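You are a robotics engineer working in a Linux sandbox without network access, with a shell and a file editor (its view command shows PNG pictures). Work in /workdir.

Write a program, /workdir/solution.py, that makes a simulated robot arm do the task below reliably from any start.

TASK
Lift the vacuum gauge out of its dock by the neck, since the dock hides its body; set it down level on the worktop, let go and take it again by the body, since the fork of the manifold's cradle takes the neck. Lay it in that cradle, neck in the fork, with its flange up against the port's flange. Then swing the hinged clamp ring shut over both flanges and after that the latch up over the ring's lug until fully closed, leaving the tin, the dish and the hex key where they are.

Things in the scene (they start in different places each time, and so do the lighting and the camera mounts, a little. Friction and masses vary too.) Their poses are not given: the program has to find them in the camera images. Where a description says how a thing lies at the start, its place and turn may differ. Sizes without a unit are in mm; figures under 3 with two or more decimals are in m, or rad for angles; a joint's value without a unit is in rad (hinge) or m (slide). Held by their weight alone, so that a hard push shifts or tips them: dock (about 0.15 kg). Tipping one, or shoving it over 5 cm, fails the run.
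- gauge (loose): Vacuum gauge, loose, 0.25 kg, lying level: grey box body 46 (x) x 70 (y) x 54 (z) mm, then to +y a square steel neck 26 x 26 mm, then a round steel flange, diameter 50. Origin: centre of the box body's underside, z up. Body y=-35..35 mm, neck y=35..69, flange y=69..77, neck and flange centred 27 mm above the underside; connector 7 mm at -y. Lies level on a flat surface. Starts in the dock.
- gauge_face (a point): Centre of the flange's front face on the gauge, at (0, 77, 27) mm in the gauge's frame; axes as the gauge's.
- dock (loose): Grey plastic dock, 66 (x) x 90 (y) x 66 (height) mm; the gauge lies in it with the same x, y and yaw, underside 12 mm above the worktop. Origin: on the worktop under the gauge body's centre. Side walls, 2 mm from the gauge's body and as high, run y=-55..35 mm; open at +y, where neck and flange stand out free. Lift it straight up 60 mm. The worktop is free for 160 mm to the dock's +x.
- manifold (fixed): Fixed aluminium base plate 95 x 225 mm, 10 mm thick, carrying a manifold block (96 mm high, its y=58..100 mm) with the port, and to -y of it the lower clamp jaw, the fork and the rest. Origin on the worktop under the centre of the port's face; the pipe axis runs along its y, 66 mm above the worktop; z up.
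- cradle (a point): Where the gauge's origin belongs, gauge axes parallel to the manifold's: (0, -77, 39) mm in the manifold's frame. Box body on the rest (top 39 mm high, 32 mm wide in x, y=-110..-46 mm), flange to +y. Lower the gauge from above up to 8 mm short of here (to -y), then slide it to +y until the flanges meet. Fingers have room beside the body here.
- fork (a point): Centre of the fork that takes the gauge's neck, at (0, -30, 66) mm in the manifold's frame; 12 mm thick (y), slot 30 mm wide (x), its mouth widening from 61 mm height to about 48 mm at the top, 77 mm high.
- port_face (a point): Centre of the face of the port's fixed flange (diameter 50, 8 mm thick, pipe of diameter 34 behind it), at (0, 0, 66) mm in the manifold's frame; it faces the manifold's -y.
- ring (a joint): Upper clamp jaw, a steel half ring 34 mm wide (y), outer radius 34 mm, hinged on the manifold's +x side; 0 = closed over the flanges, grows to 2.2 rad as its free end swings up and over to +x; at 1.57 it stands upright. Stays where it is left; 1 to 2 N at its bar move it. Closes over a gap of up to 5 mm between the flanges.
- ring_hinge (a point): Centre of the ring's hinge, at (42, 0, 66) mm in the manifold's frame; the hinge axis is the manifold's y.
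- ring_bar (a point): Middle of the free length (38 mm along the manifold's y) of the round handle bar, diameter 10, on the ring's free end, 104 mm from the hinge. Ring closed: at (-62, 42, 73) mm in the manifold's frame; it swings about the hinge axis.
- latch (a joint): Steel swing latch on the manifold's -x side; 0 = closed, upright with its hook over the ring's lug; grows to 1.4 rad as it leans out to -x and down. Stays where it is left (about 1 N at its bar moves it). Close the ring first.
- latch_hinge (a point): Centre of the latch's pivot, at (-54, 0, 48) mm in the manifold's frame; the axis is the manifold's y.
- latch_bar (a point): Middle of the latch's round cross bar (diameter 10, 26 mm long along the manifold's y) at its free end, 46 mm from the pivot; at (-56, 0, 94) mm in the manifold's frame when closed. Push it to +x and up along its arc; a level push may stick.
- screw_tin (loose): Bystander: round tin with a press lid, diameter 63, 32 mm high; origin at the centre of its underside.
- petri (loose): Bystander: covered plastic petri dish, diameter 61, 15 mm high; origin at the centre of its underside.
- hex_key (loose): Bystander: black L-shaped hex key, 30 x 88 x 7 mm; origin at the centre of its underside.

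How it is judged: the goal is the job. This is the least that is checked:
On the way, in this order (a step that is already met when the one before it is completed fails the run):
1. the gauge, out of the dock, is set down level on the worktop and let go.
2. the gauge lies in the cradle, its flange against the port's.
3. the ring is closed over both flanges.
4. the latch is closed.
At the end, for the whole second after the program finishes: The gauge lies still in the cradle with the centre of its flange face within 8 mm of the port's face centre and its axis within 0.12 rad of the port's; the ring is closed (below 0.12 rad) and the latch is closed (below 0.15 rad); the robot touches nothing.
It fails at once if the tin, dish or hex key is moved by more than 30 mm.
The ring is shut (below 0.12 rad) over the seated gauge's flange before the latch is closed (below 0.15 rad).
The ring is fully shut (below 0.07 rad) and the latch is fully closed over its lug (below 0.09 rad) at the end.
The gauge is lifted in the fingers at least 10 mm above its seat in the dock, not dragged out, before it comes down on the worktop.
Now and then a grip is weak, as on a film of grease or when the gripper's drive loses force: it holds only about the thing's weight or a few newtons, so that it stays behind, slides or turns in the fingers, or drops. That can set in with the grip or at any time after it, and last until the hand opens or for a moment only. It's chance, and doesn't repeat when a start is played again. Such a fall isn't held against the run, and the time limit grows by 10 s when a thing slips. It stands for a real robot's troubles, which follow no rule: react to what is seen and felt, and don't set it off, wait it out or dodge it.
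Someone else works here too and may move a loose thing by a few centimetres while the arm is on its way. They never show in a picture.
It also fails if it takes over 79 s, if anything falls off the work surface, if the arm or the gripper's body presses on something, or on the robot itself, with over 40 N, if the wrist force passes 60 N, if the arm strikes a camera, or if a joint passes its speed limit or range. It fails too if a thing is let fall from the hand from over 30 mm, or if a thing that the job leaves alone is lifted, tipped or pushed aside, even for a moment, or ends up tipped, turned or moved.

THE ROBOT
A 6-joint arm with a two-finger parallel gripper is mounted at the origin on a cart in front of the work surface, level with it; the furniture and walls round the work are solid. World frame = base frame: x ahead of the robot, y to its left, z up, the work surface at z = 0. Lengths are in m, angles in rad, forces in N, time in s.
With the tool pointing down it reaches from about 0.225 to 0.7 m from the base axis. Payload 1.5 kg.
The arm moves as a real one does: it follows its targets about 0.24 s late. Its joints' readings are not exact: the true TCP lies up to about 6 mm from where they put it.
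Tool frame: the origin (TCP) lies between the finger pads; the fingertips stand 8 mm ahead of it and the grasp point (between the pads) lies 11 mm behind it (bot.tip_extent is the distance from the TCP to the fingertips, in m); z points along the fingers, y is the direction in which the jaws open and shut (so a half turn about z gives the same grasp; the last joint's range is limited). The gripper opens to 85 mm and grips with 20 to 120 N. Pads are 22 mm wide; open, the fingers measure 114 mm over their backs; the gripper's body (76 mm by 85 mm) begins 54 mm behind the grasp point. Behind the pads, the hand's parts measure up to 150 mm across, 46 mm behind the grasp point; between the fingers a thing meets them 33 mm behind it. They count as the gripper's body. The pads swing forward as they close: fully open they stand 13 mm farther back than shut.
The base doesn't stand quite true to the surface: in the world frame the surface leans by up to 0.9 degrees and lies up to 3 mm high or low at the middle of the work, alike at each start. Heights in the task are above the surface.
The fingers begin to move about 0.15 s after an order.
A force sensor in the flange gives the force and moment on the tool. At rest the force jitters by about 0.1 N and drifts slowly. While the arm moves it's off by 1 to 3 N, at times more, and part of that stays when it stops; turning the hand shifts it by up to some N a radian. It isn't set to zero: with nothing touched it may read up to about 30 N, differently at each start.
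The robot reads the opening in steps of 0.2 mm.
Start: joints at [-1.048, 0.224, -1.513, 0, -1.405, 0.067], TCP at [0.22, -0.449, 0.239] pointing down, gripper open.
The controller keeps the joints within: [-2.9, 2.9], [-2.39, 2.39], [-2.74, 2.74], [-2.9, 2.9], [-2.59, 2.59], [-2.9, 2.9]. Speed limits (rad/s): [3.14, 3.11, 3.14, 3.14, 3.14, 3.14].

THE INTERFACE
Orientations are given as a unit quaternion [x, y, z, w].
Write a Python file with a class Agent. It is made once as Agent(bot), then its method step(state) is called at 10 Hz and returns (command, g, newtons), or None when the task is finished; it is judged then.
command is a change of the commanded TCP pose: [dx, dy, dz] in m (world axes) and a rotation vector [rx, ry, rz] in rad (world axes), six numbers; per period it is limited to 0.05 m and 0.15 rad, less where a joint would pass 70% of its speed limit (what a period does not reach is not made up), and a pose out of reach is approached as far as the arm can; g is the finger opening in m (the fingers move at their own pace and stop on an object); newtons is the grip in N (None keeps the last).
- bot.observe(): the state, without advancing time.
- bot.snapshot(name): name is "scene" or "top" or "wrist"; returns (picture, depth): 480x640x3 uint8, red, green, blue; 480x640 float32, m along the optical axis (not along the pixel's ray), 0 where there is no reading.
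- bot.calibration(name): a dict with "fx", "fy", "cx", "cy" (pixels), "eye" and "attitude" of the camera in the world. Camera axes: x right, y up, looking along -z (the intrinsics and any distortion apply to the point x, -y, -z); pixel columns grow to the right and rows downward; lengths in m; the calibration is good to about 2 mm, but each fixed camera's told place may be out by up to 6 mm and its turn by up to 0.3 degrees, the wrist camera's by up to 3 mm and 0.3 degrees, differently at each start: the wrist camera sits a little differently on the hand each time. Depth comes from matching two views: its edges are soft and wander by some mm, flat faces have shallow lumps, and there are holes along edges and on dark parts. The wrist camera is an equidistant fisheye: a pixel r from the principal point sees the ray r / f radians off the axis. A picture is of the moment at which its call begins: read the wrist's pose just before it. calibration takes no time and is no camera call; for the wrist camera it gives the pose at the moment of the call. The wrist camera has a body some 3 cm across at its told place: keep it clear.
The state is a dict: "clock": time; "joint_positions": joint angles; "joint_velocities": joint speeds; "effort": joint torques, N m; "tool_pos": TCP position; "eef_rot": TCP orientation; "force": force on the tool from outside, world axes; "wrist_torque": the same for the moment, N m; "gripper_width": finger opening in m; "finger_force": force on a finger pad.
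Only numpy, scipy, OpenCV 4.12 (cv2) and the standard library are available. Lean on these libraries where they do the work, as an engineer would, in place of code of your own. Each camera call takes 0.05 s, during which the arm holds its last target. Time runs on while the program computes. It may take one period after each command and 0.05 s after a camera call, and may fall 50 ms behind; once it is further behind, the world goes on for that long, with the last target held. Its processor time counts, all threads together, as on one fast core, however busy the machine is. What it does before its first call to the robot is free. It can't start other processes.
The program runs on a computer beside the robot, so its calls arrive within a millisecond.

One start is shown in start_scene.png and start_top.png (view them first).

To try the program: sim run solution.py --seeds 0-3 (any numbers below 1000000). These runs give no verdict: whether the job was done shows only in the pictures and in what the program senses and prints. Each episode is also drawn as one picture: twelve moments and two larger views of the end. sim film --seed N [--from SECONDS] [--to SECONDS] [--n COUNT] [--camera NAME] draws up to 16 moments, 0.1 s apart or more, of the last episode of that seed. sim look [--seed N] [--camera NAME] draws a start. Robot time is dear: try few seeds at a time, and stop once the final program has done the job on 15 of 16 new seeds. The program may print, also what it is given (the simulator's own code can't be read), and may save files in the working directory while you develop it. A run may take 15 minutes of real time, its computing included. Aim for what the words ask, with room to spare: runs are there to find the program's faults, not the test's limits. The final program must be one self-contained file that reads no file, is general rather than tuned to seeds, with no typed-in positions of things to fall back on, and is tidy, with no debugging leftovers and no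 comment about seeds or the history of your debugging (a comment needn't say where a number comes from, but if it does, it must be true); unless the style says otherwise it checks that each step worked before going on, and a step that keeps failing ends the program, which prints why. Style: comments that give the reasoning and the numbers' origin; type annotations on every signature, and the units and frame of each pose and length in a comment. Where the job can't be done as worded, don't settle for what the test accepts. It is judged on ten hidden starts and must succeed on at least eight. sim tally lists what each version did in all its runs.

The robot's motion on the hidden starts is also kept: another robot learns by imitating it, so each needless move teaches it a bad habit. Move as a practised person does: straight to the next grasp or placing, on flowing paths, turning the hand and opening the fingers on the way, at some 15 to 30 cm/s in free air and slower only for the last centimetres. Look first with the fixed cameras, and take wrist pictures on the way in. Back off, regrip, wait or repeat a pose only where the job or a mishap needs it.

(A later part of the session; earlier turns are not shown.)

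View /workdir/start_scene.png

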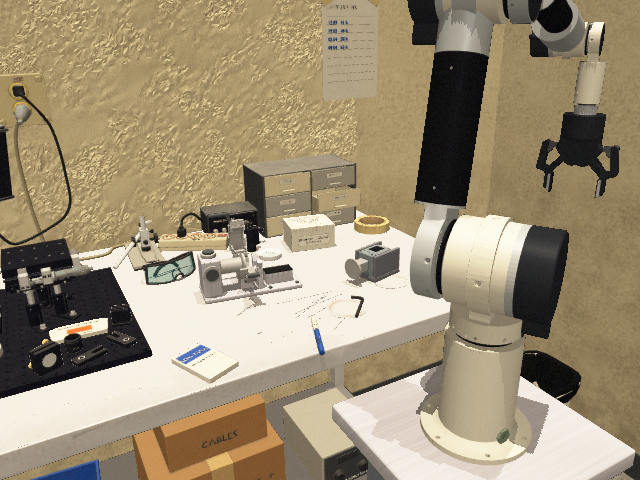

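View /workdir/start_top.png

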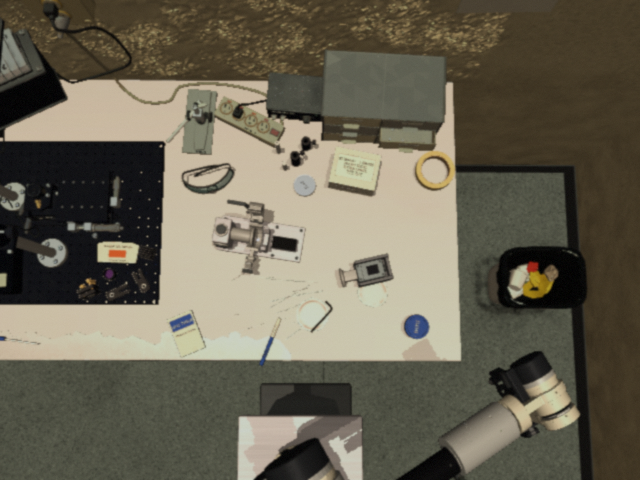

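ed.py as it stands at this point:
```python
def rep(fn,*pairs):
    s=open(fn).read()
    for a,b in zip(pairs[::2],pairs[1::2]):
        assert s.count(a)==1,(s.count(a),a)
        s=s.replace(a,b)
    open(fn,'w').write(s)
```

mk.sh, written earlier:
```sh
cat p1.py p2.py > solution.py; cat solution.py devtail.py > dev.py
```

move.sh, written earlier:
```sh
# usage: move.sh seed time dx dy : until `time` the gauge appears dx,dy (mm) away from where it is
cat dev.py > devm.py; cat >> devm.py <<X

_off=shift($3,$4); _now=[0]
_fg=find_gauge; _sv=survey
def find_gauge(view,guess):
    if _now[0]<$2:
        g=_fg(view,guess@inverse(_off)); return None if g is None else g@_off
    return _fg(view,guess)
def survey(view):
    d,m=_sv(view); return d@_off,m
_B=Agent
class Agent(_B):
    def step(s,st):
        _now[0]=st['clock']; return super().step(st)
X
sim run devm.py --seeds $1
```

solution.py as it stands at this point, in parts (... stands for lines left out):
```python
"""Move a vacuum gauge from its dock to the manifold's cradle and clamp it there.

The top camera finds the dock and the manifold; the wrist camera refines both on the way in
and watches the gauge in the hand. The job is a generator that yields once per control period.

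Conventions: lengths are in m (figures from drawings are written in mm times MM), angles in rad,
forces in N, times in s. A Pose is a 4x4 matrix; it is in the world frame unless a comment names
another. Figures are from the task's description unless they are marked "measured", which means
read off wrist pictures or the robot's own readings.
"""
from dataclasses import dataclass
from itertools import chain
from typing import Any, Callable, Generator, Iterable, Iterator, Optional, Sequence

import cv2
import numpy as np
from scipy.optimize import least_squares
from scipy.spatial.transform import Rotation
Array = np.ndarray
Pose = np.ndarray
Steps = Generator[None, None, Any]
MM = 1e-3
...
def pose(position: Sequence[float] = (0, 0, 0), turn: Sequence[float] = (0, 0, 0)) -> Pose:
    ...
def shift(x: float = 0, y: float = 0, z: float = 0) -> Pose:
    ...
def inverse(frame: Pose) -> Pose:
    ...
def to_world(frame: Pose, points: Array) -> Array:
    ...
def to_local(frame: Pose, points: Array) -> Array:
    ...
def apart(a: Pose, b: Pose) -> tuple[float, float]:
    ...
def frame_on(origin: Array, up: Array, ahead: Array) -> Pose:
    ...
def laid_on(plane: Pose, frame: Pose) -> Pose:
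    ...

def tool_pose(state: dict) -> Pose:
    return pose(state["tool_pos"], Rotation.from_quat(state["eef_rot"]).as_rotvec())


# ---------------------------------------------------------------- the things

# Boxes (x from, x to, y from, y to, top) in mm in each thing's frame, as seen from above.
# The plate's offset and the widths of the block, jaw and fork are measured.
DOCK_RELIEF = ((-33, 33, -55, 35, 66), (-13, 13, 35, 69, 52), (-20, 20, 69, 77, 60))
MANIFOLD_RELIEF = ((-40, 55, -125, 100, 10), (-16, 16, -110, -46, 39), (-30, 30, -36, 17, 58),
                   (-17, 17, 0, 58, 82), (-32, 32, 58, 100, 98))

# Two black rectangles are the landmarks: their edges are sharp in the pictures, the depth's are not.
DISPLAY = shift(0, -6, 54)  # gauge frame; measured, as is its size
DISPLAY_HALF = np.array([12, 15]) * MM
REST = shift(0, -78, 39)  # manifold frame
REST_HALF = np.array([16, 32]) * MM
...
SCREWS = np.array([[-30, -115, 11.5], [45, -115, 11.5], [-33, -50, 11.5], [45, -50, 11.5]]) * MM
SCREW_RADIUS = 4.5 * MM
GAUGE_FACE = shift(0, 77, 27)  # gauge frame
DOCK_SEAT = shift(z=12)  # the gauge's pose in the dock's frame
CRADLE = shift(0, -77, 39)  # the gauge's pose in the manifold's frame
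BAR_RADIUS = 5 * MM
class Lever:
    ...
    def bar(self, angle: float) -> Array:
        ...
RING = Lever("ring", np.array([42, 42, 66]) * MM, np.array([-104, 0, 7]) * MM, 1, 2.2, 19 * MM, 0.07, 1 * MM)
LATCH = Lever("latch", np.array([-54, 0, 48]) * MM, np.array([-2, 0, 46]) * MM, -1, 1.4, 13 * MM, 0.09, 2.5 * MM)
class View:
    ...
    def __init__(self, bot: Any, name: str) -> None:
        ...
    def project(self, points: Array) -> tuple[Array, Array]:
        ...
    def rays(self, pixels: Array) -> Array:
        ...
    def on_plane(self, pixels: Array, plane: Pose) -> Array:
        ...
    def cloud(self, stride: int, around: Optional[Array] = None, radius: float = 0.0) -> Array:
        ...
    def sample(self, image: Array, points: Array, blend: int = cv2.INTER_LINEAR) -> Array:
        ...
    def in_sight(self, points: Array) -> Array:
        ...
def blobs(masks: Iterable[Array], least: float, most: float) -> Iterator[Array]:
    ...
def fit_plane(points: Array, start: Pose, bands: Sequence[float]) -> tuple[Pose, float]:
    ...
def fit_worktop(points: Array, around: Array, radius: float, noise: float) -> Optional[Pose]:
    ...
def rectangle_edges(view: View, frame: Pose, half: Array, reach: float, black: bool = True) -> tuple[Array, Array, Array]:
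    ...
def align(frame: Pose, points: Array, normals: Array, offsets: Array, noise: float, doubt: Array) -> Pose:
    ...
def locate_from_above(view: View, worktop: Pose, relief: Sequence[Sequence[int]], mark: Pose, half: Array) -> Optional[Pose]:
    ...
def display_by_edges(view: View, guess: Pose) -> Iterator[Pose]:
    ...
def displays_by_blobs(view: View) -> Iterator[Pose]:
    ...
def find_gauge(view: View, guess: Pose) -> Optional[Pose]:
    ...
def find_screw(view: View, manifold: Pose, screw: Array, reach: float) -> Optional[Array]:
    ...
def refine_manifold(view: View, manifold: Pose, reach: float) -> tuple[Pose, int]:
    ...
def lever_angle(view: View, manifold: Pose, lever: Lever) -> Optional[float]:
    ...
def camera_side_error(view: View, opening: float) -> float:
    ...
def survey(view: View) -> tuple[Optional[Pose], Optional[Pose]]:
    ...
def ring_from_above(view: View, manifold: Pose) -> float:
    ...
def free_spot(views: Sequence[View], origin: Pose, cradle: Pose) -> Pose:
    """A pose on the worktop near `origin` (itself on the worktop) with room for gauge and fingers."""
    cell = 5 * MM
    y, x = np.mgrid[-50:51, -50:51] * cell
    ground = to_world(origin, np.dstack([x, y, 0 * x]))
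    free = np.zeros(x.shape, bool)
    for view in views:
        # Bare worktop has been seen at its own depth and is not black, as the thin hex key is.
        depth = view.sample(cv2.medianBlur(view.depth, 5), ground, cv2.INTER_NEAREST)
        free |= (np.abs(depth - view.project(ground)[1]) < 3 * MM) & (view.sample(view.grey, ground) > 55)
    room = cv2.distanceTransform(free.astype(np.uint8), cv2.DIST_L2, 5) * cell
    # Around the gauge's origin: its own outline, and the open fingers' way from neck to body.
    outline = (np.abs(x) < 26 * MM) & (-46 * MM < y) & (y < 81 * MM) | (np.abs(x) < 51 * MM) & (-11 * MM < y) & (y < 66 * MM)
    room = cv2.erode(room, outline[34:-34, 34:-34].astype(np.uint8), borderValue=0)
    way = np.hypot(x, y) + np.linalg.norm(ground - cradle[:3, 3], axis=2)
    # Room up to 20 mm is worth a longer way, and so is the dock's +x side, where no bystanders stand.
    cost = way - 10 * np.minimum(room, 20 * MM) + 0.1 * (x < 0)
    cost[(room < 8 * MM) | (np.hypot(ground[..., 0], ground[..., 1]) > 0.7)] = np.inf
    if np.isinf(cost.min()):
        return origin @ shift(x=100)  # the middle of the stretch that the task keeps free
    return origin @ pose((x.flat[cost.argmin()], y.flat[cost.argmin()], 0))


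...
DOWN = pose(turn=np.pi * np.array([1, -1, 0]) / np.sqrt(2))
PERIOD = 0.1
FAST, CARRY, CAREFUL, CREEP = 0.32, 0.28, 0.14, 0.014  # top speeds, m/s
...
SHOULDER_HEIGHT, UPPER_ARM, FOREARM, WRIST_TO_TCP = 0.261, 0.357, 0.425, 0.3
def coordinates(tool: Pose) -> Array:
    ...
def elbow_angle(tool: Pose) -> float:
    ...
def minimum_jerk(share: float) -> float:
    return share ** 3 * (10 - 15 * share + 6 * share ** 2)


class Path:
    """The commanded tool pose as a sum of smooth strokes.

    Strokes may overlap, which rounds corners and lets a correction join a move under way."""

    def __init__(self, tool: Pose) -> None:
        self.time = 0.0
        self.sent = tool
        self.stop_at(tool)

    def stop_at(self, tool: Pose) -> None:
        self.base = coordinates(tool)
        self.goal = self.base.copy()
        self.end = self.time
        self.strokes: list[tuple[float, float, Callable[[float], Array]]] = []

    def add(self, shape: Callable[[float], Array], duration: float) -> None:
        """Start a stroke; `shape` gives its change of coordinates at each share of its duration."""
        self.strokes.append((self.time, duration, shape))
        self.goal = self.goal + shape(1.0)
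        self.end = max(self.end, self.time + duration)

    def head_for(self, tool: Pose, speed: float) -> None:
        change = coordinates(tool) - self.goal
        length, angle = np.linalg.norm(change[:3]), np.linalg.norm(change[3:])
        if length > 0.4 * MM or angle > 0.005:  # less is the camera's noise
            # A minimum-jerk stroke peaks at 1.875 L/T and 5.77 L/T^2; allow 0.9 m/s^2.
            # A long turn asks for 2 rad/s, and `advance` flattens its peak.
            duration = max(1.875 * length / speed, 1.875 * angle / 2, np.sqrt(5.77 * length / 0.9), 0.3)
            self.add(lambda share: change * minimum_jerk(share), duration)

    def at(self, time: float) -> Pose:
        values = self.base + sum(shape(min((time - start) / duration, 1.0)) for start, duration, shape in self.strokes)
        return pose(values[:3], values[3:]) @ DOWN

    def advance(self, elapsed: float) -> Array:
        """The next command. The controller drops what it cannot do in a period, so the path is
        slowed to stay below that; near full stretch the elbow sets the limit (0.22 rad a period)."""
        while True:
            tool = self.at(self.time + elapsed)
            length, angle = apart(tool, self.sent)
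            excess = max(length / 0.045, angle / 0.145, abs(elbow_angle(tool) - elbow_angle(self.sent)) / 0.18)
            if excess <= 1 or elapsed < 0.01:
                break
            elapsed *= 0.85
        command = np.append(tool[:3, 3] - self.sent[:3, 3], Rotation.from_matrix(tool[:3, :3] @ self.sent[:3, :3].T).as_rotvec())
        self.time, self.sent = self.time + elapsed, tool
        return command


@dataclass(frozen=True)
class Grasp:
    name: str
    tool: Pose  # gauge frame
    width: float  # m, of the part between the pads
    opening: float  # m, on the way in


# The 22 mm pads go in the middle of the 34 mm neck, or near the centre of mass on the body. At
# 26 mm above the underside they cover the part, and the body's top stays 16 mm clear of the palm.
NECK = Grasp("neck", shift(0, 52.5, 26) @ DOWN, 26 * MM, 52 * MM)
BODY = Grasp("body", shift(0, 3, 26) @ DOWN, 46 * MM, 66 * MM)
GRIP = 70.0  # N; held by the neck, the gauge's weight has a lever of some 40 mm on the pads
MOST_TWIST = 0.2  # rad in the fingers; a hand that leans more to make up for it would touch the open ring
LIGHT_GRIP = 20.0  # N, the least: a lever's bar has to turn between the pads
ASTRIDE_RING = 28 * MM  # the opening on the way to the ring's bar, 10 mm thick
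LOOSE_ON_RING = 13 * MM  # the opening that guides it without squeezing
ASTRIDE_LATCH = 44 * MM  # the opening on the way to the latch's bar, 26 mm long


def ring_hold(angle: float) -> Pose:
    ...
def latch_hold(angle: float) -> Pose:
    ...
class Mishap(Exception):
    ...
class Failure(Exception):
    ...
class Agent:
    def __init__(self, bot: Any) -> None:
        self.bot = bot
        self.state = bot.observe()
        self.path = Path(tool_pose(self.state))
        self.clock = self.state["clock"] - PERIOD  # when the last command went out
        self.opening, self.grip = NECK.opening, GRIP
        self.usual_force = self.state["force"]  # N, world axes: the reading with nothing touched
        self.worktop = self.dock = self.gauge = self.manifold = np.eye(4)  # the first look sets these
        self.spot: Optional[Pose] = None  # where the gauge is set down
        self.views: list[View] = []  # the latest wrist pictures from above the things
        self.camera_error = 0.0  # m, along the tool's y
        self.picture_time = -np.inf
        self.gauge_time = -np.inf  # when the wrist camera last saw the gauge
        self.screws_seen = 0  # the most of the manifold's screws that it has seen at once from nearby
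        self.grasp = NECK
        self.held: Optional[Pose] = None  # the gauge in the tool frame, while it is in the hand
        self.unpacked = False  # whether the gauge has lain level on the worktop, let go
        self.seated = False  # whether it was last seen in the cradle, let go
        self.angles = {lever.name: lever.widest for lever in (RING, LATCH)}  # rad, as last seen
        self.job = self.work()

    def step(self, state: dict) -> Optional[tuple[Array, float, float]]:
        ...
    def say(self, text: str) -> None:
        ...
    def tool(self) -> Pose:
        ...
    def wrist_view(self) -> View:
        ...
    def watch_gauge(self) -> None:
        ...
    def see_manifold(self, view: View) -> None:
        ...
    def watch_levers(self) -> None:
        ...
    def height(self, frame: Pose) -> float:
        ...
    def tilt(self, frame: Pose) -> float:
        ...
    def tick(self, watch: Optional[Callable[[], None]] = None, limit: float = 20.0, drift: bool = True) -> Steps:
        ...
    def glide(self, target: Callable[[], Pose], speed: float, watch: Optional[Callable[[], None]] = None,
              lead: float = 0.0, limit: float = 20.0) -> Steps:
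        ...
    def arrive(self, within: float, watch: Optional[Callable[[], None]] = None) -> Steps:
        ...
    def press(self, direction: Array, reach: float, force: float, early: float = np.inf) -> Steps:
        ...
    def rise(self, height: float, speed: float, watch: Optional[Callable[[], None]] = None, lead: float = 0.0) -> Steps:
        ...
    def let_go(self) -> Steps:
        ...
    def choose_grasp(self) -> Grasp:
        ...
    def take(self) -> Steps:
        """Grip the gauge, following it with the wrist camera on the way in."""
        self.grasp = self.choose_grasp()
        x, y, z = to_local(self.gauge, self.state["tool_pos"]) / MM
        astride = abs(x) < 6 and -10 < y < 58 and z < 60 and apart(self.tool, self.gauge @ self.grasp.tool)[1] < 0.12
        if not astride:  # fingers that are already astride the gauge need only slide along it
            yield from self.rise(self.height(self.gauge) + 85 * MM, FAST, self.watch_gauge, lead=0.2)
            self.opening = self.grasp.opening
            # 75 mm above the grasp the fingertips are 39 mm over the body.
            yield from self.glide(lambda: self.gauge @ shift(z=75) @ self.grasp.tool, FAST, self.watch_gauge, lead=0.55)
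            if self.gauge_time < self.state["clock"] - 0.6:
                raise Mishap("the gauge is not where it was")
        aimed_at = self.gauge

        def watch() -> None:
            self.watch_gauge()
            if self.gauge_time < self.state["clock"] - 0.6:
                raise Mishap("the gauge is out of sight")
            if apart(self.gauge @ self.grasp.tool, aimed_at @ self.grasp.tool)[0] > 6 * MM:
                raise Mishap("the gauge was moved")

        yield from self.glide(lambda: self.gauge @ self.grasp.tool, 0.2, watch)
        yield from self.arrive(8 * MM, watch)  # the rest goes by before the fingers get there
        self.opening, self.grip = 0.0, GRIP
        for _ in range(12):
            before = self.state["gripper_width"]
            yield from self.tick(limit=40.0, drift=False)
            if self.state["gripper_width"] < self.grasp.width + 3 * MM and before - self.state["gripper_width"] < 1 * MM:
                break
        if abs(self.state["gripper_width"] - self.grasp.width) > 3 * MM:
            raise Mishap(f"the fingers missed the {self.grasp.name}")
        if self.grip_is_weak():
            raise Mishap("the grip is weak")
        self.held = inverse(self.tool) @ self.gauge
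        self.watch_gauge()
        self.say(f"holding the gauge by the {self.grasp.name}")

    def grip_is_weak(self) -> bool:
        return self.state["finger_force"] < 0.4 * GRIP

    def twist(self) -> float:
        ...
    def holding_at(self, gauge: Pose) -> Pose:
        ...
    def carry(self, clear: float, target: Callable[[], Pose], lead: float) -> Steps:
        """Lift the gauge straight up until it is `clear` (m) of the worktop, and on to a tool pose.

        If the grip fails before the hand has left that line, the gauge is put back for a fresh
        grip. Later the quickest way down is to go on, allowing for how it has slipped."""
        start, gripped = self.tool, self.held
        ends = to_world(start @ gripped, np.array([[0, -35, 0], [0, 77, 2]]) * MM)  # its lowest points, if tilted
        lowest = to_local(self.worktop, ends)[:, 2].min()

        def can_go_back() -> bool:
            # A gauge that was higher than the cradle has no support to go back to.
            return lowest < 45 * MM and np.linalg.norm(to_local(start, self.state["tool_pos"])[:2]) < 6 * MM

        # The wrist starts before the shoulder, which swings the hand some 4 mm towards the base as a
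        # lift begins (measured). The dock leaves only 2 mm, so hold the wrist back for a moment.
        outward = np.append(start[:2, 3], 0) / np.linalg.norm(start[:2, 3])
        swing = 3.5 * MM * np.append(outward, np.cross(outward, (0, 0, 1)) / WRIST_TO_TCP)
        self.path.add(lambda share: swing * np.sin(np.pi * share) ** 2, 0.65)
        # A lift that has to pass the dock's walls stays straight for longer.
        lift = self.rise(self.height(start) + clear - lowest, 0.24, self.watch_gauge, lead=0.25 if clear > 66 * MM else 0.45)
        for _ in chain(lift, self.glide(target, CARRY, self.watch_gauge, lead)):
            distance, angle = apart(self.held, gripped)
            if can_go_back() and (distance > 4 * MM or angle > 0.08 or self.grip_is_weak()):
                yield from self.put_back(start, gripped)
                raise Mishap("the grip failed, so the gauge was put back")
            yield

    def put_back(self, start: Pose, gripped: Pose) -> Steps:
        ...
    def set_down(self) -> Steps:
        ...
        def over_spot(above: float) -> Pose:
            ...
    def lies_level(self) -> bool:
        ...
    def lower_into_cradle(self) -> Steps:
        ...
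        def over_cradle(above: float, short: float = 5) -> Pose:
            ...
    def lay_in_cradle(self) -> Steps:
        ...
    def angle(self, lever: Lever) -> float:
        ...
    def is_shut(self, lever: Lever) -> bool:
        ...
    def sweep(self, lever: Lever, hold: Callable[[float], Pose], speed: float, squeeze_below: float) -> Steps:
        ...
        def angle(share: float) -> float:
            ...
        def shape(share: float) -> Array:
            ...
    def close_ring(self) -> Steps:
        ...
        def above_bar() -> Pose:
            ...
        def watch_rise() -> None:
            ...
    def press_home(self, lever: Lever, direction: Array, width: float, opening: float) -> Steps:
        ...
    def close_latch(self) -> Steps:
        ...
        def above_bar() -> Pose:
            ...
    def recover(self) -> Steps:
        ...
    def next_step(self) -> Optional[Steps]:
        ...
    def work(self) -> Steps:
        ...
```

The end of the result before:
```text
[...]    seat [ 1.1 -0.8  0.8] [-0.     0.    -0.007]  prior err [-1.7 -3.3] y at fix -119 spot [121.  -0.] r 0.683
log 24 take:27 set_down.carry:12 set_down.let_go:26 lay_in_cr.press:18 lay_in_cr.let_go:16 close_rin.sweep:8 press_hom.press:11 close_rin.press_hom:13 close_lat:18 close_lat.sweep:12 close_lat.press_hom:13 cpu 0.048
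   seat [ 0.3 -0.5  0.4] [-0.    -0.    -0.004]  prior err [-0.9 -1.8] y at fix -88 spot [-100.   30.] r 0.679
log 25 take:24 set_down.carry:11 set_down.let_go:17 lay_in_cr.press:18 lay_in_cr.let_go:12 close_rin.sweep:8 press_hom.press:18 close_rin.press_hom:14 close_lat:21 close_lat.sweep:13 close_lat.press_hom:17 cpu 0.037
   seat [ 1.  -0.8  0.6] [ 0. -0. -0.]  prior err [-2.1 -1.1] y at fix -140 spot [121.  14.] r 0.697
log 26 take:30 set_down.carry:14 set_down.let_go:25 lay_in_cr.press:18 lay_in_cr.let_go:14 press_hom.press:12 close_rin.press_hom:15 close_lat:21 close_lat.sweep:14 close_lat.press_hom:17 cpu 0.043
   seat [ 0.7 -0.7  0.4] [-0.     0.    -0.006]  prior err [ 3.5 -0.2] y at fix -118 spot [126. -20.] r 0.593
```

```bash
cd /workdir && cat ld.py show.py; python3 - <<'E'
import pickle,numpy as np
np.set_printoptions(precision=3,suppress=True,linewidth=200)
for k in list(range(19,31)):
    L=pickle.load(open(f'd/r{k}.pkl','rb'))[0]; print(k,L[-1]['man'][:2,3])
L=pickle.load(open('d/r30.pkl','rb'))[0]
for l in L:
    s=l['st']
    if 4.6<s['clock']<5.8 or 7.5<s['clock']<8.7: print(round(s['clock'],2),np.array(s['force']),np.array(s['wrist_torque']),s['finger_force'],s['gripper_width'],np.array(s['tool_pos']))
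E
```

```bash
cd /workdir && sim film --seed 12 --from 5.0 --to 6.5 --n 16 --camera scene; sim tally | tail -6
```

```text
import sys,pickle,glob
exec(open('solution.py').read())
class B:
    def __init__(s,st,c,im,d): s.a=st,c,im,d.astype('f4')/1e4
    def calibration(s,n): return s.a[1]
    def observe(s): return s.a[0]
    def snapshot(s,n): return s.a[2:]
def load(k):
    L,_=pickle.load(open(f'd/r{k}.pkl','rb'));S=sum([pickle.load(open(f,'rb')) for f in sorted(glob.glob(f'd/s{k}_*.pkl'))],[])
    out=[]
    for s in S:
        v=View(B(*s[1:]),s[0]);v.t=s[1]['clock'];v.im=s[3][...,::-1].copy();v.name=s[0]
        v.prev=max([l for l in L if l['st']['clock']<v.t-.06] or L[:1],key=lambda l:l['st']['clock']);out.append(v)
    return L,out
def sheet(ims,n=4,sc=.75):
    ims=[cv2.resize(i,None,fx=sc,fy=sc,interpolation=cv2.INTER_AREA) for i in ims]
    while len(ims)%n: ims.append(ims[0]*0)
    cv2.imwrite('v.png',np.vstack([np.hstack(ims[i:i+n]) for i in range(0,len(ims),n)]))
import sys,pickle
exec(open('solution.py').read())
L,S=pickle.load(open(f'd/r{sys.argv[1]}.pkl','rb'))
a=float(sys.argv[2]) if len(sys.argv)>2 else 0;b=float(sys.argv[3]) if len(sys.argv)>3 else 99
def f(v,p=1): return ' '.join(f'{x:6.{p}f}' for x in v)
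prev=None
for l in L:
    st=l['st'];T=tool_pose(st);sp=0 if prev is None else np.linalg.norm(st['tool_pos']-prev['tool_pos'])/(st['clock']-prev['clock']);prev=st
    if not a<=st['clock']<=b: continue
    ph=[p for p in l['ph'] if p not in('work','seat_gauge','tick')]
    F=l['man'] if any(p in ph for p in('lay_in_cradle','close_ring','close_latch')) or False else l['gauge'] if 'take' in ph else laid_on(l['top'],L[0]['gauge'])
    h='' if l['held'] is None else 'H'+f(inverse(l['held'])[:3,3]*1e3)+f' {apart(inverse(l["held"]),DOWN)[1]:.3f}'
    if any(p.startswith('close') for p in ph): h=' '.join('-' if v is None else f'{v:.2f}' for v in l['ang'].values())
    print(f"{st['clock']:5.2f} {'.'.join(p[:6] for p in ph):20s} p{f(to_local(F,T[:3,3])*1e3)} v{sp*100:3.0f} F{f((st['force']-l['uf'])@F[:3,:3])} w{st['gripper_width']*1e3:5.1f} ff{st['finger_force']:3.0f} {h} {'M'+f(l['man'][:3,3]*1e3)+' %.3f'%coordinates(l['man']@DOWN)[5] if F is l['man'] else ''} {'*' if l['fix'] else ''}")
19 [ 0.624 -0.049]
20 [0.526 0.044]
21 [0.537 0.126]
22 [0.611 0.06 ]
23 [0.512 0.203]
24 [0.576 0.134]
25 [ 0.538 -0.007]
26 [0.521 0.102]
27 [0.537 0.126]
28 [0.512 0.203]
29 [0.611 0.06 ]
30 [0.537 0.126]
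4.62 [ 2.043  9.933 -2.134] [-0.389  0.172  0.365] 0.0 0.04608 [ 0.538 -0.153  0.047]
4.72 [ 2.408 10.286 -2.285] [-0.407  0.181  0.366] 0.0 0.031200000000000002 [ 0.538 -0.153  0.047]
4.82 [ 1.974 12.261 11.167] [-0.123  0.379  0.336] 71.26924395561218 0.024480000000000002 [ 0.538 -0.153  0.047]
4.92 [ 2.018 11.578 10.51 ] [-0.263  0.367  0.364] 71.24776124954224 0.024480000000000002 [ 0.538 -0.153  0.047]
5.07 [ 1.837 11.62  10.464] [-0.264  0.348  0.377] 71.2481689453125 0.024480000000000002 [ 0.538 -0.153  0.047]
5.17 [ 1.916 11.76  10.539] [-0.265  0.33   0.396] 71.24073386192322 0.024480000000000002 [ 0.538 -0.153  0.047]
5.32 [ 2.669  9.835 -5.357] [-0.382  0.114  0.387] 67.94231057167053 0.024480000000000002 [ 0.537 -0.153  0.05 ]
5.42 [ 1.37  10.819 -6.595] [-0.256  0.223  0.36 ] 69.62083697319031 0.02432 [ 0.536 -0.152  0.063]
5.57 [ 2.178 10.399 -2.459] [-0.299  0.185  0.38 ] 69.6437394618988 0.02432 [ 0.538 -0.153  0.092]
5.67 [ 2.285  9.729 -3.26 ] [-0.314  0.241  0.343] 69.72318291664124 0.02432 [ 0.539 -0.153  0.093]
5.77 [ 2.843 10.293 -4.483] [-0.299  0.12   0.373] 69.7239089012146 0.02432 [ 0.54  -0.153  0.081]
7.57 [ 2.881  9.526 -1.814] [-0.377  0.192  0.363] 0.0 0.030240000000000003 [ 0.539 -0.154  0.046]
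7.67 [ 1.135 11.838 11.966] [-0.08   0.483  0.298] 70.85144877433777 0.024480000000000002 [ 0.539 -0.154  0.046]
7.77 [ 1.483 11.949 11.884] [-0.121  0.477  0.291] 70.86005330085754 0.024480000000000002 [ 0.539 -0.154  0.046]
7.92 [ 1.112 11.998 12.119] [-0.109  0.504  0.309] 70.86011409759521 0.024480000000000002 [ 0.539 -0.154  0.046]
8.02 [ 1.507 11.889 11.949] [-0.097  0.485  0.304] 70.85939526557922 0.024480000000000002 [ 0.539 -0.154  0.046]
8.17 [ 2.594 10.28  -6.843] [-0.271  0.223  0.368] 68.80690097808838 0.024480000000000002 [ 0.538 -0.153  0.05 ]
8.27 [ 3.367  9.033 -6.146] [-0.307  0.216  0.358] 68.81140351295471 0.024480000000000002 [ 0.538 -0.153  0.064]
8.42 [ 2.511  9.98  -4.161] [-0.286  0.235  0.335] 68.86386752128601 0.024480000000000002 [ 0.54  -0.154  0.093]
8.52 [ 1.975  9.668 -5.2  ] [-0.285  0.263  0.369] 68.86493682861328 0.024480000000000002 [ 0.541 -0.153  0.107]
8.67 [ 1.034  9.43  -4.331] [-0.294  0.248  0.338] 68.84205937385559 0.024480000000000002 [ 0.55  -0.154  0.125]
```

```text
picture: /workdir/pics/part_2_12.png
version 18, dev.py: 8 runs, on seeds 10-17; peak wrist force 23 N, highest fall 0 mm, largest shift of a thing to be left alone 2 mm
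version 19, devm.py: 1 runs, on seeds 12; peak wrist force 20 N, highest fall 0 mm, largest shift of a thing to be left alone 3 mm
version 20, devm.py: 1 runs, on seeds 14; peak wrist force 30 N, highest fall 0 mm, largest shift of a thing to be left alone 1 mm
version 21, devd.py: 1 runs, on seeds 13; peak wrist force 18 N, highest fall 50 mm, largest shift of a thing to be left alone 1 mm
version 22, devm.py: 1 runs, on seeds 12; peak wrist force 23 N, highest fall 0 mm, largest shift of a thing to be left alone 2 mm
The program as it stands hasn't run.
```

View /workdir/pics/part_2_12.png

```bash
cd /workdir && python3 show.py 21 3.3 5; python3 - <<'E'
from ld import *
L,V=load(30)
W=[v for v in V if v.name=='wrist' and (4.8<v.t<5.6 or 6.7<v.t<6.9 or 7.6<v.t<8.5)]
print([v.t for v in W]); sheet([v.im for v in W],4,.7)
E
```

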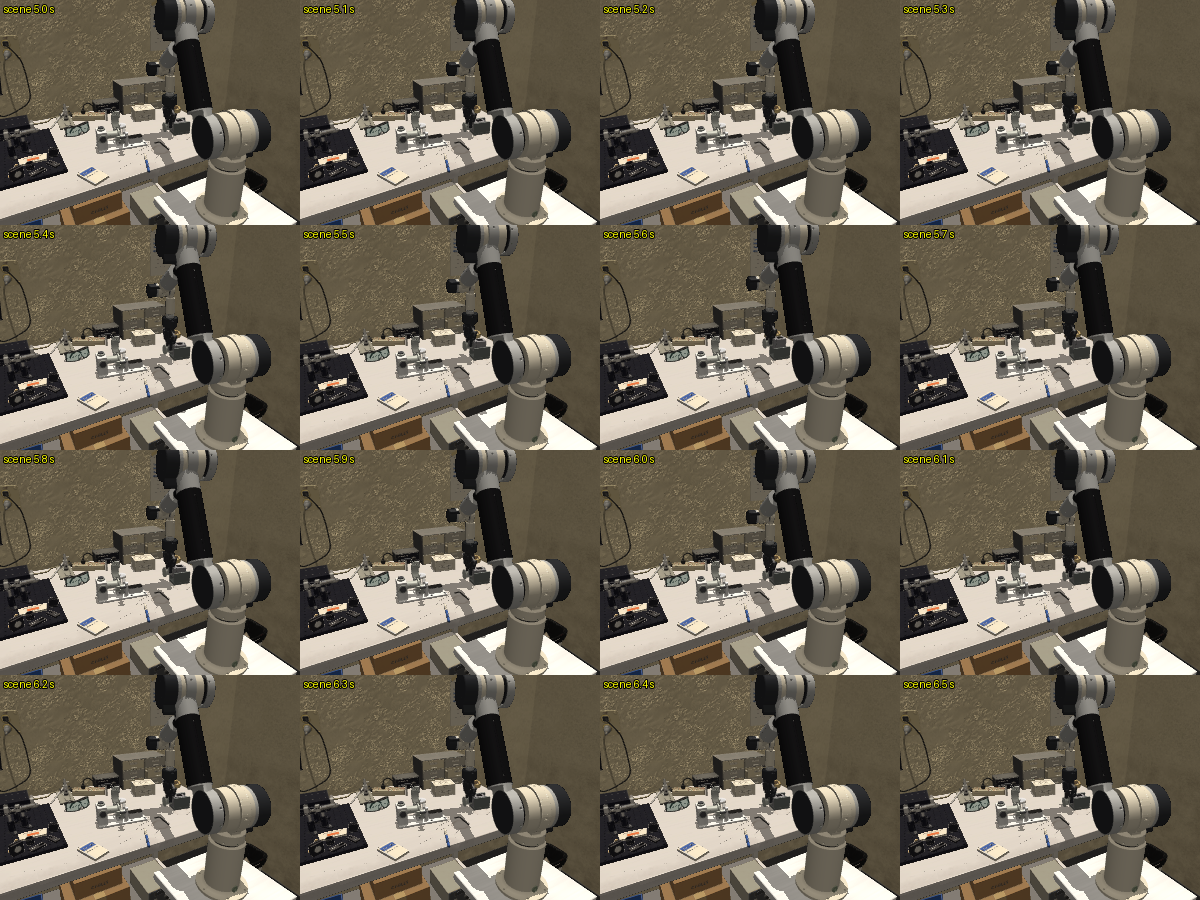

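```text
 3.32 take.arrive          p   2.3   52.3   43.4 v 13 F   0.3    0.2   -0.0 w 52.0 ff  0   
 3.47 take                 p   1.0   52.3   32.1 v  8 F  -0.2    0.0   -0.1 w 52.0 ff  0   
 3.57 take                 p   0.9   52.4   29.4 v  3 F  -0.0    0.4    0.4 w 52.0 ff  0   
 3.67 take                 p   0.9   52.4   28.3 v  1 F   0.3    0.3    0.5 w 46.1 ff  0   
 3.77 take                 p   0.7   52.5   27.6 v  1 F   0.2   -0.1    0.3 w 31.2 ff  0   
 3.87 take                 p   0.8   52.5   27.6 v  0 F  -0.7    1.3   12.1 w 24.5 ff 71   
 3.97 set_do.carry.rise.glide p   7.3   48.4   40.0 v  0 F  -0.8    1.1   11.3 w 24.5 ff 71 H  -0.1   52.4   27.5 0.009  
 4.12 set_do.carry.rise.glide p   7.3   48.4   40.0 v  0 F  -0.4    0.5   10.5 w 24.5 ff 71 H  -0.1   52.4   27.5 0.009  
 4.22 set_do.carry.rise.glide p   7.3   48.4   40.0 v  0 F  -0.1    0.4    9.5 w 24.5 ff 71 H  -0.1   52.4   27.5 0.009  
 4.37 set_do.carry.rise.glide p   6.0   48.4   43.6 v  3 F   0.7   -0.2   -5.0 w 24.5 ff 69 H  -0.1   52.4   27.5 0.009  
 4.47 set_do.carry.glide   p   4.8   48.3   56.8 v 13 F  -0.0   -0.2   -3.2 w 24.5 ff 69 H  -0.1   52.6   27.9 0.008  
 4.62 set_do.carry.glide   p   7.8   48.0   85.8 v 19 F   0.0   -0.4   -1.1 w 24.5 ff 69 H  -0.1   52.6   27.9 0.008  
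 4.72 set_do.carry.glide   p   8.3   47.8   99.7 v 14 F  -0.1   -0.2   -1.0 w 24.5 ff 69 H   0.0   52.5   27.8 0.007  
 4.87 set_do.carry.glide   p  17.7   47.2  117.4 v 13 F  -0.3    0.0    0.1 w 24.5 ff 69 H   0.0   52.5   27.8 0.007  
 4.97 set_do.glide         p  31.7   46.4  123.8 v 15 F  -0.3   -0.1    0.1 w 24.5 ff 69 H   0.0   52.5   27.8 0.010  
[4.9167, 5.1667, 5.4167, 6.8667, 7.7667, 8.0167, 8.2667]
```

View /workdir/v.png

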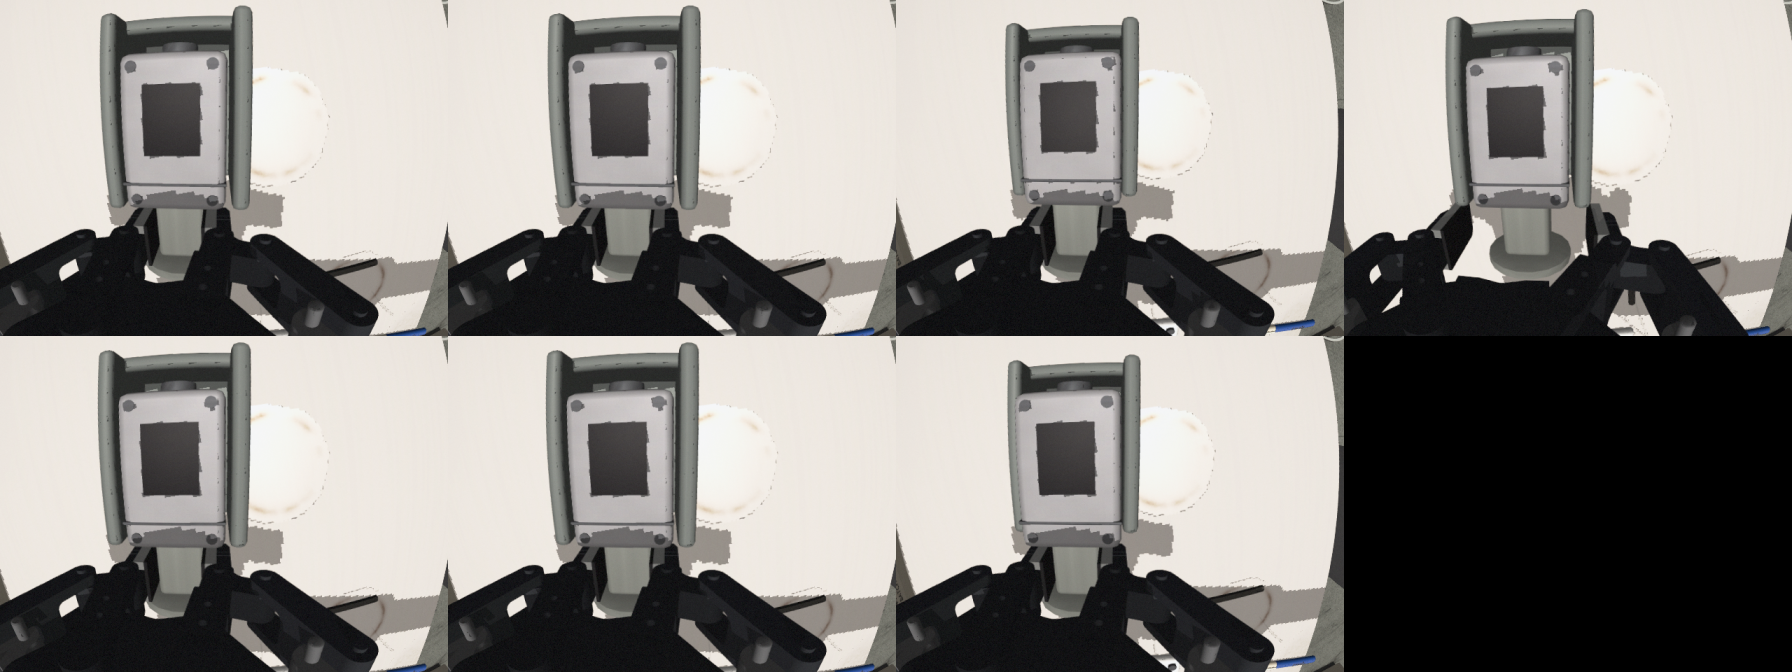

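```bash
cd /workdir && cat > e.py <<'E'
from ed import rep
rep('p2.py','''    opening: float  # m, on the way in
''','''    opening: float  # m, on the way in
    force: float  # N
''','''NECK = Grasp("neck", shift(0, 52.5, 26) @ DOWN, 26 * MM, 52 * MM)
BODY = Grasp("body", shift(0, 3, 26) @ DOWN, 46 * MM, 66 * MM)
GRIP = 70.0  # N; held by the neck, the gauge's weight has a lever of some 40 mm on the pads
''','''# The neck is gripped harder, since there the gauge's weight has a lever of some 40 mm on the pads.
NECK = Grasp("neck", shift(0, 52.5, 26) @ DOWN, 26 * MM, 52 * MM, 95.0)
BODY = Grasp("body", shift(0, 3, 26) @ DOWN, 46 * MM, 66 * MM, 70.0)
''','NECK.opening, GRIP','NECK.opening, NECK.force','0.0, GRIP','0.0, self.grasp.force','0.4 * GRIP','0.4 * self.grasp.force',
'''            distance, angle = apart(self.held, gripped)
            if can_go_back() and (distance > 4 * MM or angle > 0.08 or self.grip_is_weak()):''',
'''            distance, angle = apart(inverse(self.held), inverse(gripped))  # the pads' way over the gauge
            if can_go_back() and (distance > 4 * MM or angle > 0.1 or self.grip_is_weak()):''')
E
python3 e.py && sh mk.sh && grep -n "GRIP" solution.py && sh move.sh 12 2.3 30 -20 && python3 show.py 31 3.8 7.5
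```

```text
577:LIGHT_GRIP = 20.0  # N, the least: a lever's bar has to turn between the pads
988:        self.opening, self.grip = ASTRIDE_RING, LIGHT_GRIP
1041:        if self.held is None and self.grip == LIGHT_GRIP:  # at the clamp
1049:        if self.held is not None or (self.grip == LIGHT_GRIP and self.seated):
seed 12: ran (22.82 s, 0.12 s of it while the program computed)
  peaks (forces smoothed over 0.04 s; joint_speed as a share of its limit): {'wrist_N': 20.34, 'joint_speed': 0.39}
  printed:
    log 31
      4.0 s  holding the gauge by the neck
      6.7 s  the gauge lies on the worktop
      7.9 s  holding the gauge by the body
     12.6 s  the gauge is seated
     18.2 s  the ring is shut
     21.3 s  the latch is shut
    {'ring': -5.551115123125783e-17, 'latch': -5.551115123125783e-17}
seed 12 drawn, picture: /workdir/pics/film_46_12.png
1 run
 3.88 take                 p   0.9   52.0   27.8 v  0 F  -1.9    1.0   16.9 w 23.8 ff 96   
 3.98 set_do.carry         p -22.7   68.0   40.1 v  0 F  -2.2    0.7   16.6 w 23.8 ff 96 H   0.0   51.9   27.6 0.008  
 4.12 set_do.carry         p -22.7   68.0   40.1 v  0 F  -1.0    0.5   15.4 w 23.8 ff 96 H   0.0   51.9   27.6 0.008  
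 4.22 set_do.carry         p -22.6   68.0   40.1 v  0 F  -0.4   -0.1   14.3 w 23.8 ff 96 H   0.0   51.9   27.6 0.009  
 4.38 set_do.carry         p -23.9   68.2   43.6 v  2 F   1.4   -0.2   -4.8 w 23.8 ff 93 H   0.0   51.9   27.6 0.009  
 4.47 set_do.carry         p -25.2   68.3   56.7 v 13 F   0.2   -0.1   -3.3 w 23.8 ff 93 H  -0.1   52.1   28.2 0.008  
 4.62 set_do.carry         p -22.2   68.1   85.7 v 19 F   0.2   -0.1   -1.4 w 23.8 ff 93 H  -0.1   52.1   28.2 0.008  
 4.72 set_do.carry         p -21.6   67.9   99.7 v 14 F  -0.2   -0.5   -0.8 w 23.8 ff 93 H   0.1   52.1   28.1 0.006  
 4.88 set_do.carry         p -12.1   67.6  117.3 v 13 F  -0.2    0.3    0.2 w 23.8 ff 93 H   0.1   52.1   28.1 0.006  
 4.97 set_do.glide         p   1.8   66.8  123.9 v 15 F  -0.1    0.1   -0.0 w 23.8 ff 93 H   0.3   52.1   28.2 0.007  
 5.12 set_do.glide         p  32.4   64.1  126.0 v 21 F   0.2   -0.4   -0.6 w 23.8 ff 93 H   0.3   52.1   28.2 0.007  
 5.22 set_do.glide         p  52.0   61.4  125.9 v 20 F  -0.1    0.4    0.2 w 23.8 ff 93 H   0.2   52.1   28.2 0.008  
 5.38 set_do.glide         p  77.5   57.7  118.7 v 18 F   0.6    0.1    0.2 w 23.8 ff 93 H   0.2   52.1   28.2 0.008  
 5.47 set_do.glide         p  84.0   56.6  108.1 v 13 F  -0.7   -0.4    0.5 w 23.8 ff 93 H   0.2   52.1   28.2 0.007  
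 5.62 set_do.glide         p  89.4   55.0   83.3 v 17 F   0.3    0.5   -1.3 w 23.8 ff 93 H   0.2   52.1   28.2 0.007  
 5.72 set_do.glide         p  93.6   53.2   68.8 v 15 F   0.3   -0.3    0.1 w 23.8 ff 93 H   0.2   52.1   28.2 0.011  
 5.88 set_do.press         p  93.4   51.8   46.8 v 15 F   0.3   -0.1   -0.3 w 23.8 ff 93 H   0.2   52.1   28.2 0.011  
 5.97 set_do.press         p  92.6   51.3   38.5 v  8 F   0.4    0.5   -0.1 w 23.8 ff 93 H   0.2   52.1   28.2 0.011  
 6.08 set_do.press         p  92.8   51.1   34.4 v  4 F   0.4    0.2    0.1 w 23.8 ff 93 H   0.2   52.1   28.2 0.011  
 6.17 set_do.press         p  92.8   51.0   31.7 v  3 F  -0.2    0.3    0.8 w 23.8 ff 93 H   0.2   52.1   28.2 0.011  
 6.28 set_do.press         p  92.7   51.0   29.5 v  2 F  -0.4   -0.1    0.2 w 23.8 ff 93 H   0.2   52.1   28.2 0.011  
 6.38 set_do.let_go        p  92.7   51.0   28.4 v  1 F  -0.8    2.1   11.9 w 23.8 ff 95   
 6.47 set_do.let_go        p  93.1   50.9   28.4 v  0 F  -1.3    1.6   11.8 w 23.8 ff 95   
 6.58 set_do.let_go        p  93.2   50.8   28.2 v  0 F   0.1   -0.2    3.0 w 29.8 ff  0   
 6.67 take.glide           p   0.2   52.2   27.9 v  0 F   0.0    0.0    0.0 w 44.6 ff  0   
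 6.83 take.glide           p   0.2   52.1   27.9 v  0 F   0.0    0.2    0.2 w 65.4 ff  0   
 6.92 take.glide           p  -0.4   50.0   27.9 v  2 F   0.2    0.6    0.1 w 65.9 ff  0   
 7.08 take.glide           p  -2.4   40.0   27.8 v  7 F  -0.0    0.1   -0.2 w 65.9 ff  0   
 7.17 take.glide           p  -1.0   29.0   28.0 v 11 F  -0.6   -0.3   -0.0 w 65.9 ff  0   
 7.33 take.arrive          p  -0.2   11.8   26.8 v 12 F   0.2   -0.7    0.1 w 65.9 ff  0   
 7.42 take                 p  -0.2    6.4   26.3 v  6 F   0.3   -0.1    0.3 w 65.9 ff  0
```

```bash
cd /workdir && cat > e.py <<'E'
from ed import rep
rep('p1.py','''another. Figures are from the task's description unless they are marked "measured", which means
read off wrist pictures or the robot's own readings.''','''another. The things' sizes are from the task's description unless they are marked "measured", which
means read off pictures or the robot's own readings. Speeds, margins and thresholds are chosen.''',
'''# Boxes (x from, x to, y from, y to, top) in mm in each thing's frame, as seen from above.
# The plate's offset and the widths of the block, jaw and fork are measured.''',
'''# Rough boxes (x from, x to, y from, y to, top) in mm in each thing's frame, as seen from above.
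# The plate's offset and the outlines of the block, jaw and fork are measured.''')
rep('p2.py','# the middle of the stretch that the task keeps free','# within the 160 mm that the task keeps free',
'''        if abs(self.state["gripper_width"] - self.grasp.width) > 3 * MM:
''','''        if abs(self.state["gripper_width"] - self.grasp.width) > 4 * MM:  # the pads give by some 2 mm (measured)
''')
E
python3 e.py && sh mk.sh && python3 - <<'E'
import ast,re,collections
src=open('/workdir/solution.py').read();t=ast.parse(src)
names=collections.Counter(re.findall(r'\w+',src))
for n in ast.walk(t):
    if isinstance(n,(ast.FunctionDef,ast.ClassDef)) and names[n.name]<2: print('unused',n.name)
    if isinstance(n,ast.FunctionDef):
        if n.returns is None or any(a.annotation is None and a.arg!='self' for a in n.args.args): print('annot',n.name)
        used={x.id for x in ast.walk(n) if isinstance(x,ast.Name) and isinstance(x.ctx,ast.Load)}
        for x in [a.arg for a in n.args.args]+[x.id for x in ast.walk(n) if isinstance(x,ast.Name) and isinstance(x.ctx,ast.Store)]:
            if x not in used and x not in('_','self'): print('unused local',n.name,x)
    if isinstance(n,(ast.Import,ast.ImportFrom)):
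        for a in n.names:
            if names[a.asname or a.name]<2: print('import',a.name)
for n in t.body:
    if isinstance(n,ast.Assign):
        for x in ast.walk(n.targets[0]):
            if isinstance(x,ast.Name) and names[x.id]<2: print('const',x.id)
print(len(src.splitlines()),max(map(len,src.splitlines())), re.findall(r'seed|open\(|debug',src))
E
sim run solution.py --seeds 20-23
```

```text
unused Agent
1088 140 []
seed 20: ran (22.44 s, 0.14 s of it while the program computed)
  peaks (forces smoothed over 0.04 s; joint_speed as a share of its limit): {'wrist_N': 17.51, 'joint_speed': 0.39}
  printed:
      4.0 s  holding the gauge by the neck
      6.8 s  the gauge lies on the worktop
      8.0 s  holding the gauge by the body
     12.2 s  the gauge is seated
     18.0 s  the ring is shut
     21.1 s  the latch is shut
seed 21: ran (22.97 s, 0.12 s of it while the program computed)
  peaks (forces smoothed over 0.04 s; joint_speed as a share of its limit): {'wrist_N': 22.83, 'joint_speed': 0.38}
  printed:
      4.5 s  holding the gauge by the neck
      7.2 s  the gauge lies on the worktop
      8.4 s  holding the gauge by the body
     12.4 s  the gauge is seated
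     18.4 s  the ring is shut
     21.6 s  the latch is shut
seed 22: ran (22.61 s, 0.11 s of it while the program computed)
  peaks (forces smoothed over 0.04 s; joint_speed as a share of its limit): {'wrist_N': 27.33, 'joint_speed': 0.39}
  printed:
      4.1 s  holding the gauge by the neck
      6.8 s  the gauge lies on the worktop
      8.0 s  holding the gauge by the body
     12.2 s  the gauge is seated
     18.2 s  the ring is shut
     21.3 s  the latch is shut
seed 23: ran (22.96 s, 0.16 s of it while the program computed)
  peaks (forces smoothed over 0.04 s; joint_speed as a share of its limit): {'wrist_N': 20.59, 'joint_speed': 0.37}
  printed:
      3.8 s  holding the gauge by the neck
      6.5 s  the gauge lies on the worktop
      7.7 s  holding the gauge by the body
     12.7 s  the gauge is seated
     18.4 s  the ring is shut
     21.6 s  the latch is shut
seed 20 drawn, picture: /workdir/pics/film_50_20.png
seed 21 drawn, picture: /workdir/pics/film_50_21.png
seed 22 drawn, picture: /workdir/pics/film_50_22.png
seed 23 drawn, picture: /workdir/pics/film_50_23.png
4 run
```

View /workdir/pics/film_50_21.png

```bash
cd /workdir && sim run solution.py --seeds 24-27
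```

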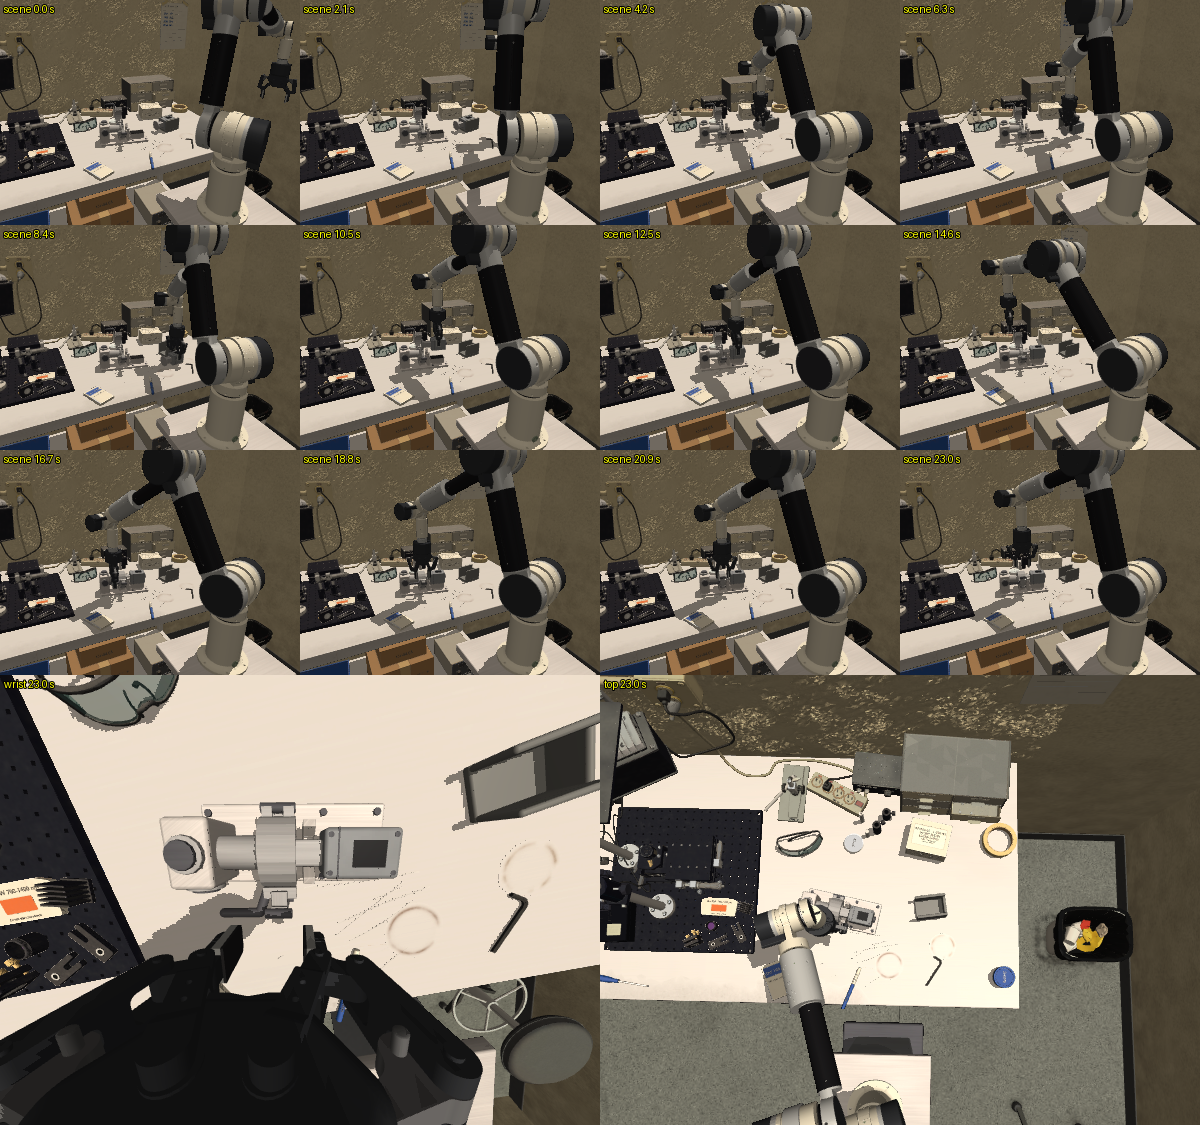

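```text
seed 24: ran (23.25 s, 0.1 s of it while the program computed)
  peaks (forces smoothed over 0.04 s; joint_speed as a share of its limit): {'wrist_N': 22.9, 'joint_speed': 0.39}
  printed:
      3.7 s  holding the gauge by the neck
      6.4 s  the gauge lies on the worktop
      7.6 s  holding the gauge by the body
     12.7 s  the gauge is seated
     18.9 s  the ring is shut
     21.9 s  the latch is shut
seed 25: ran (22.2 s, 0.1 s of it while the program computed)
  peaks (forces smoothed over 0.04 s; joint_speed as a share of its limit): {'wrist_N': 23.53, 'joint_speed': 0.38}
  printed:
      3.7 s  holding the gauge by the neck
      6.5 s  the gauge lies on the worktop
      7.8 s  holding the gauge by the body
     11.7 s  the gauge is seated
     17.5 s  the ring is shut
     20.9 s  the latch is shut
seed 26: ran (23.36 s, 0.16 s of it while the program computed)
  peaks (forces smoothed over 0.04 s; joint_speed as a share of its limit): {'wrist_N': 16.88, 'joint_speed': 0.38}
  printed:
      4.3 s  holding the gauge by the neck
      7.0 s  the gauge lies on the worktop
      8.2 s  holding the gauge by the body
     12.4 s  the gauge is seated
     18.9 s  the ring is shut
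     22.0 s  the latch is shut
seed 27: ran (22.75 s, 0.15 s of it while the program computed)
  peaks (forces smoothed over 0.04 s; joint_speed as a share of its limit): {'wrist_N': 21.61, 'joint_speed': 0.38}
  printed:
      4.2 s  holding the gauge by the neck
      7.0 s  the gauge lies on the worktop
      8.2 s  holding the gauge by the body
     12.4 s  the gauge is seated
     17.9 s  the ring is shut
     21.4 s  the latch is shut
seed 24 drawn, picture: /workdir/pics/film_54_24.png
seed 25 drawn, picture: /workdir/pics/film_54_25.png
seed 26 drawn, picture: /workdir/pics/film_54_26.png
seed 27 drawn, picture: /workdir/pics/film_54_27.png
4 run
```

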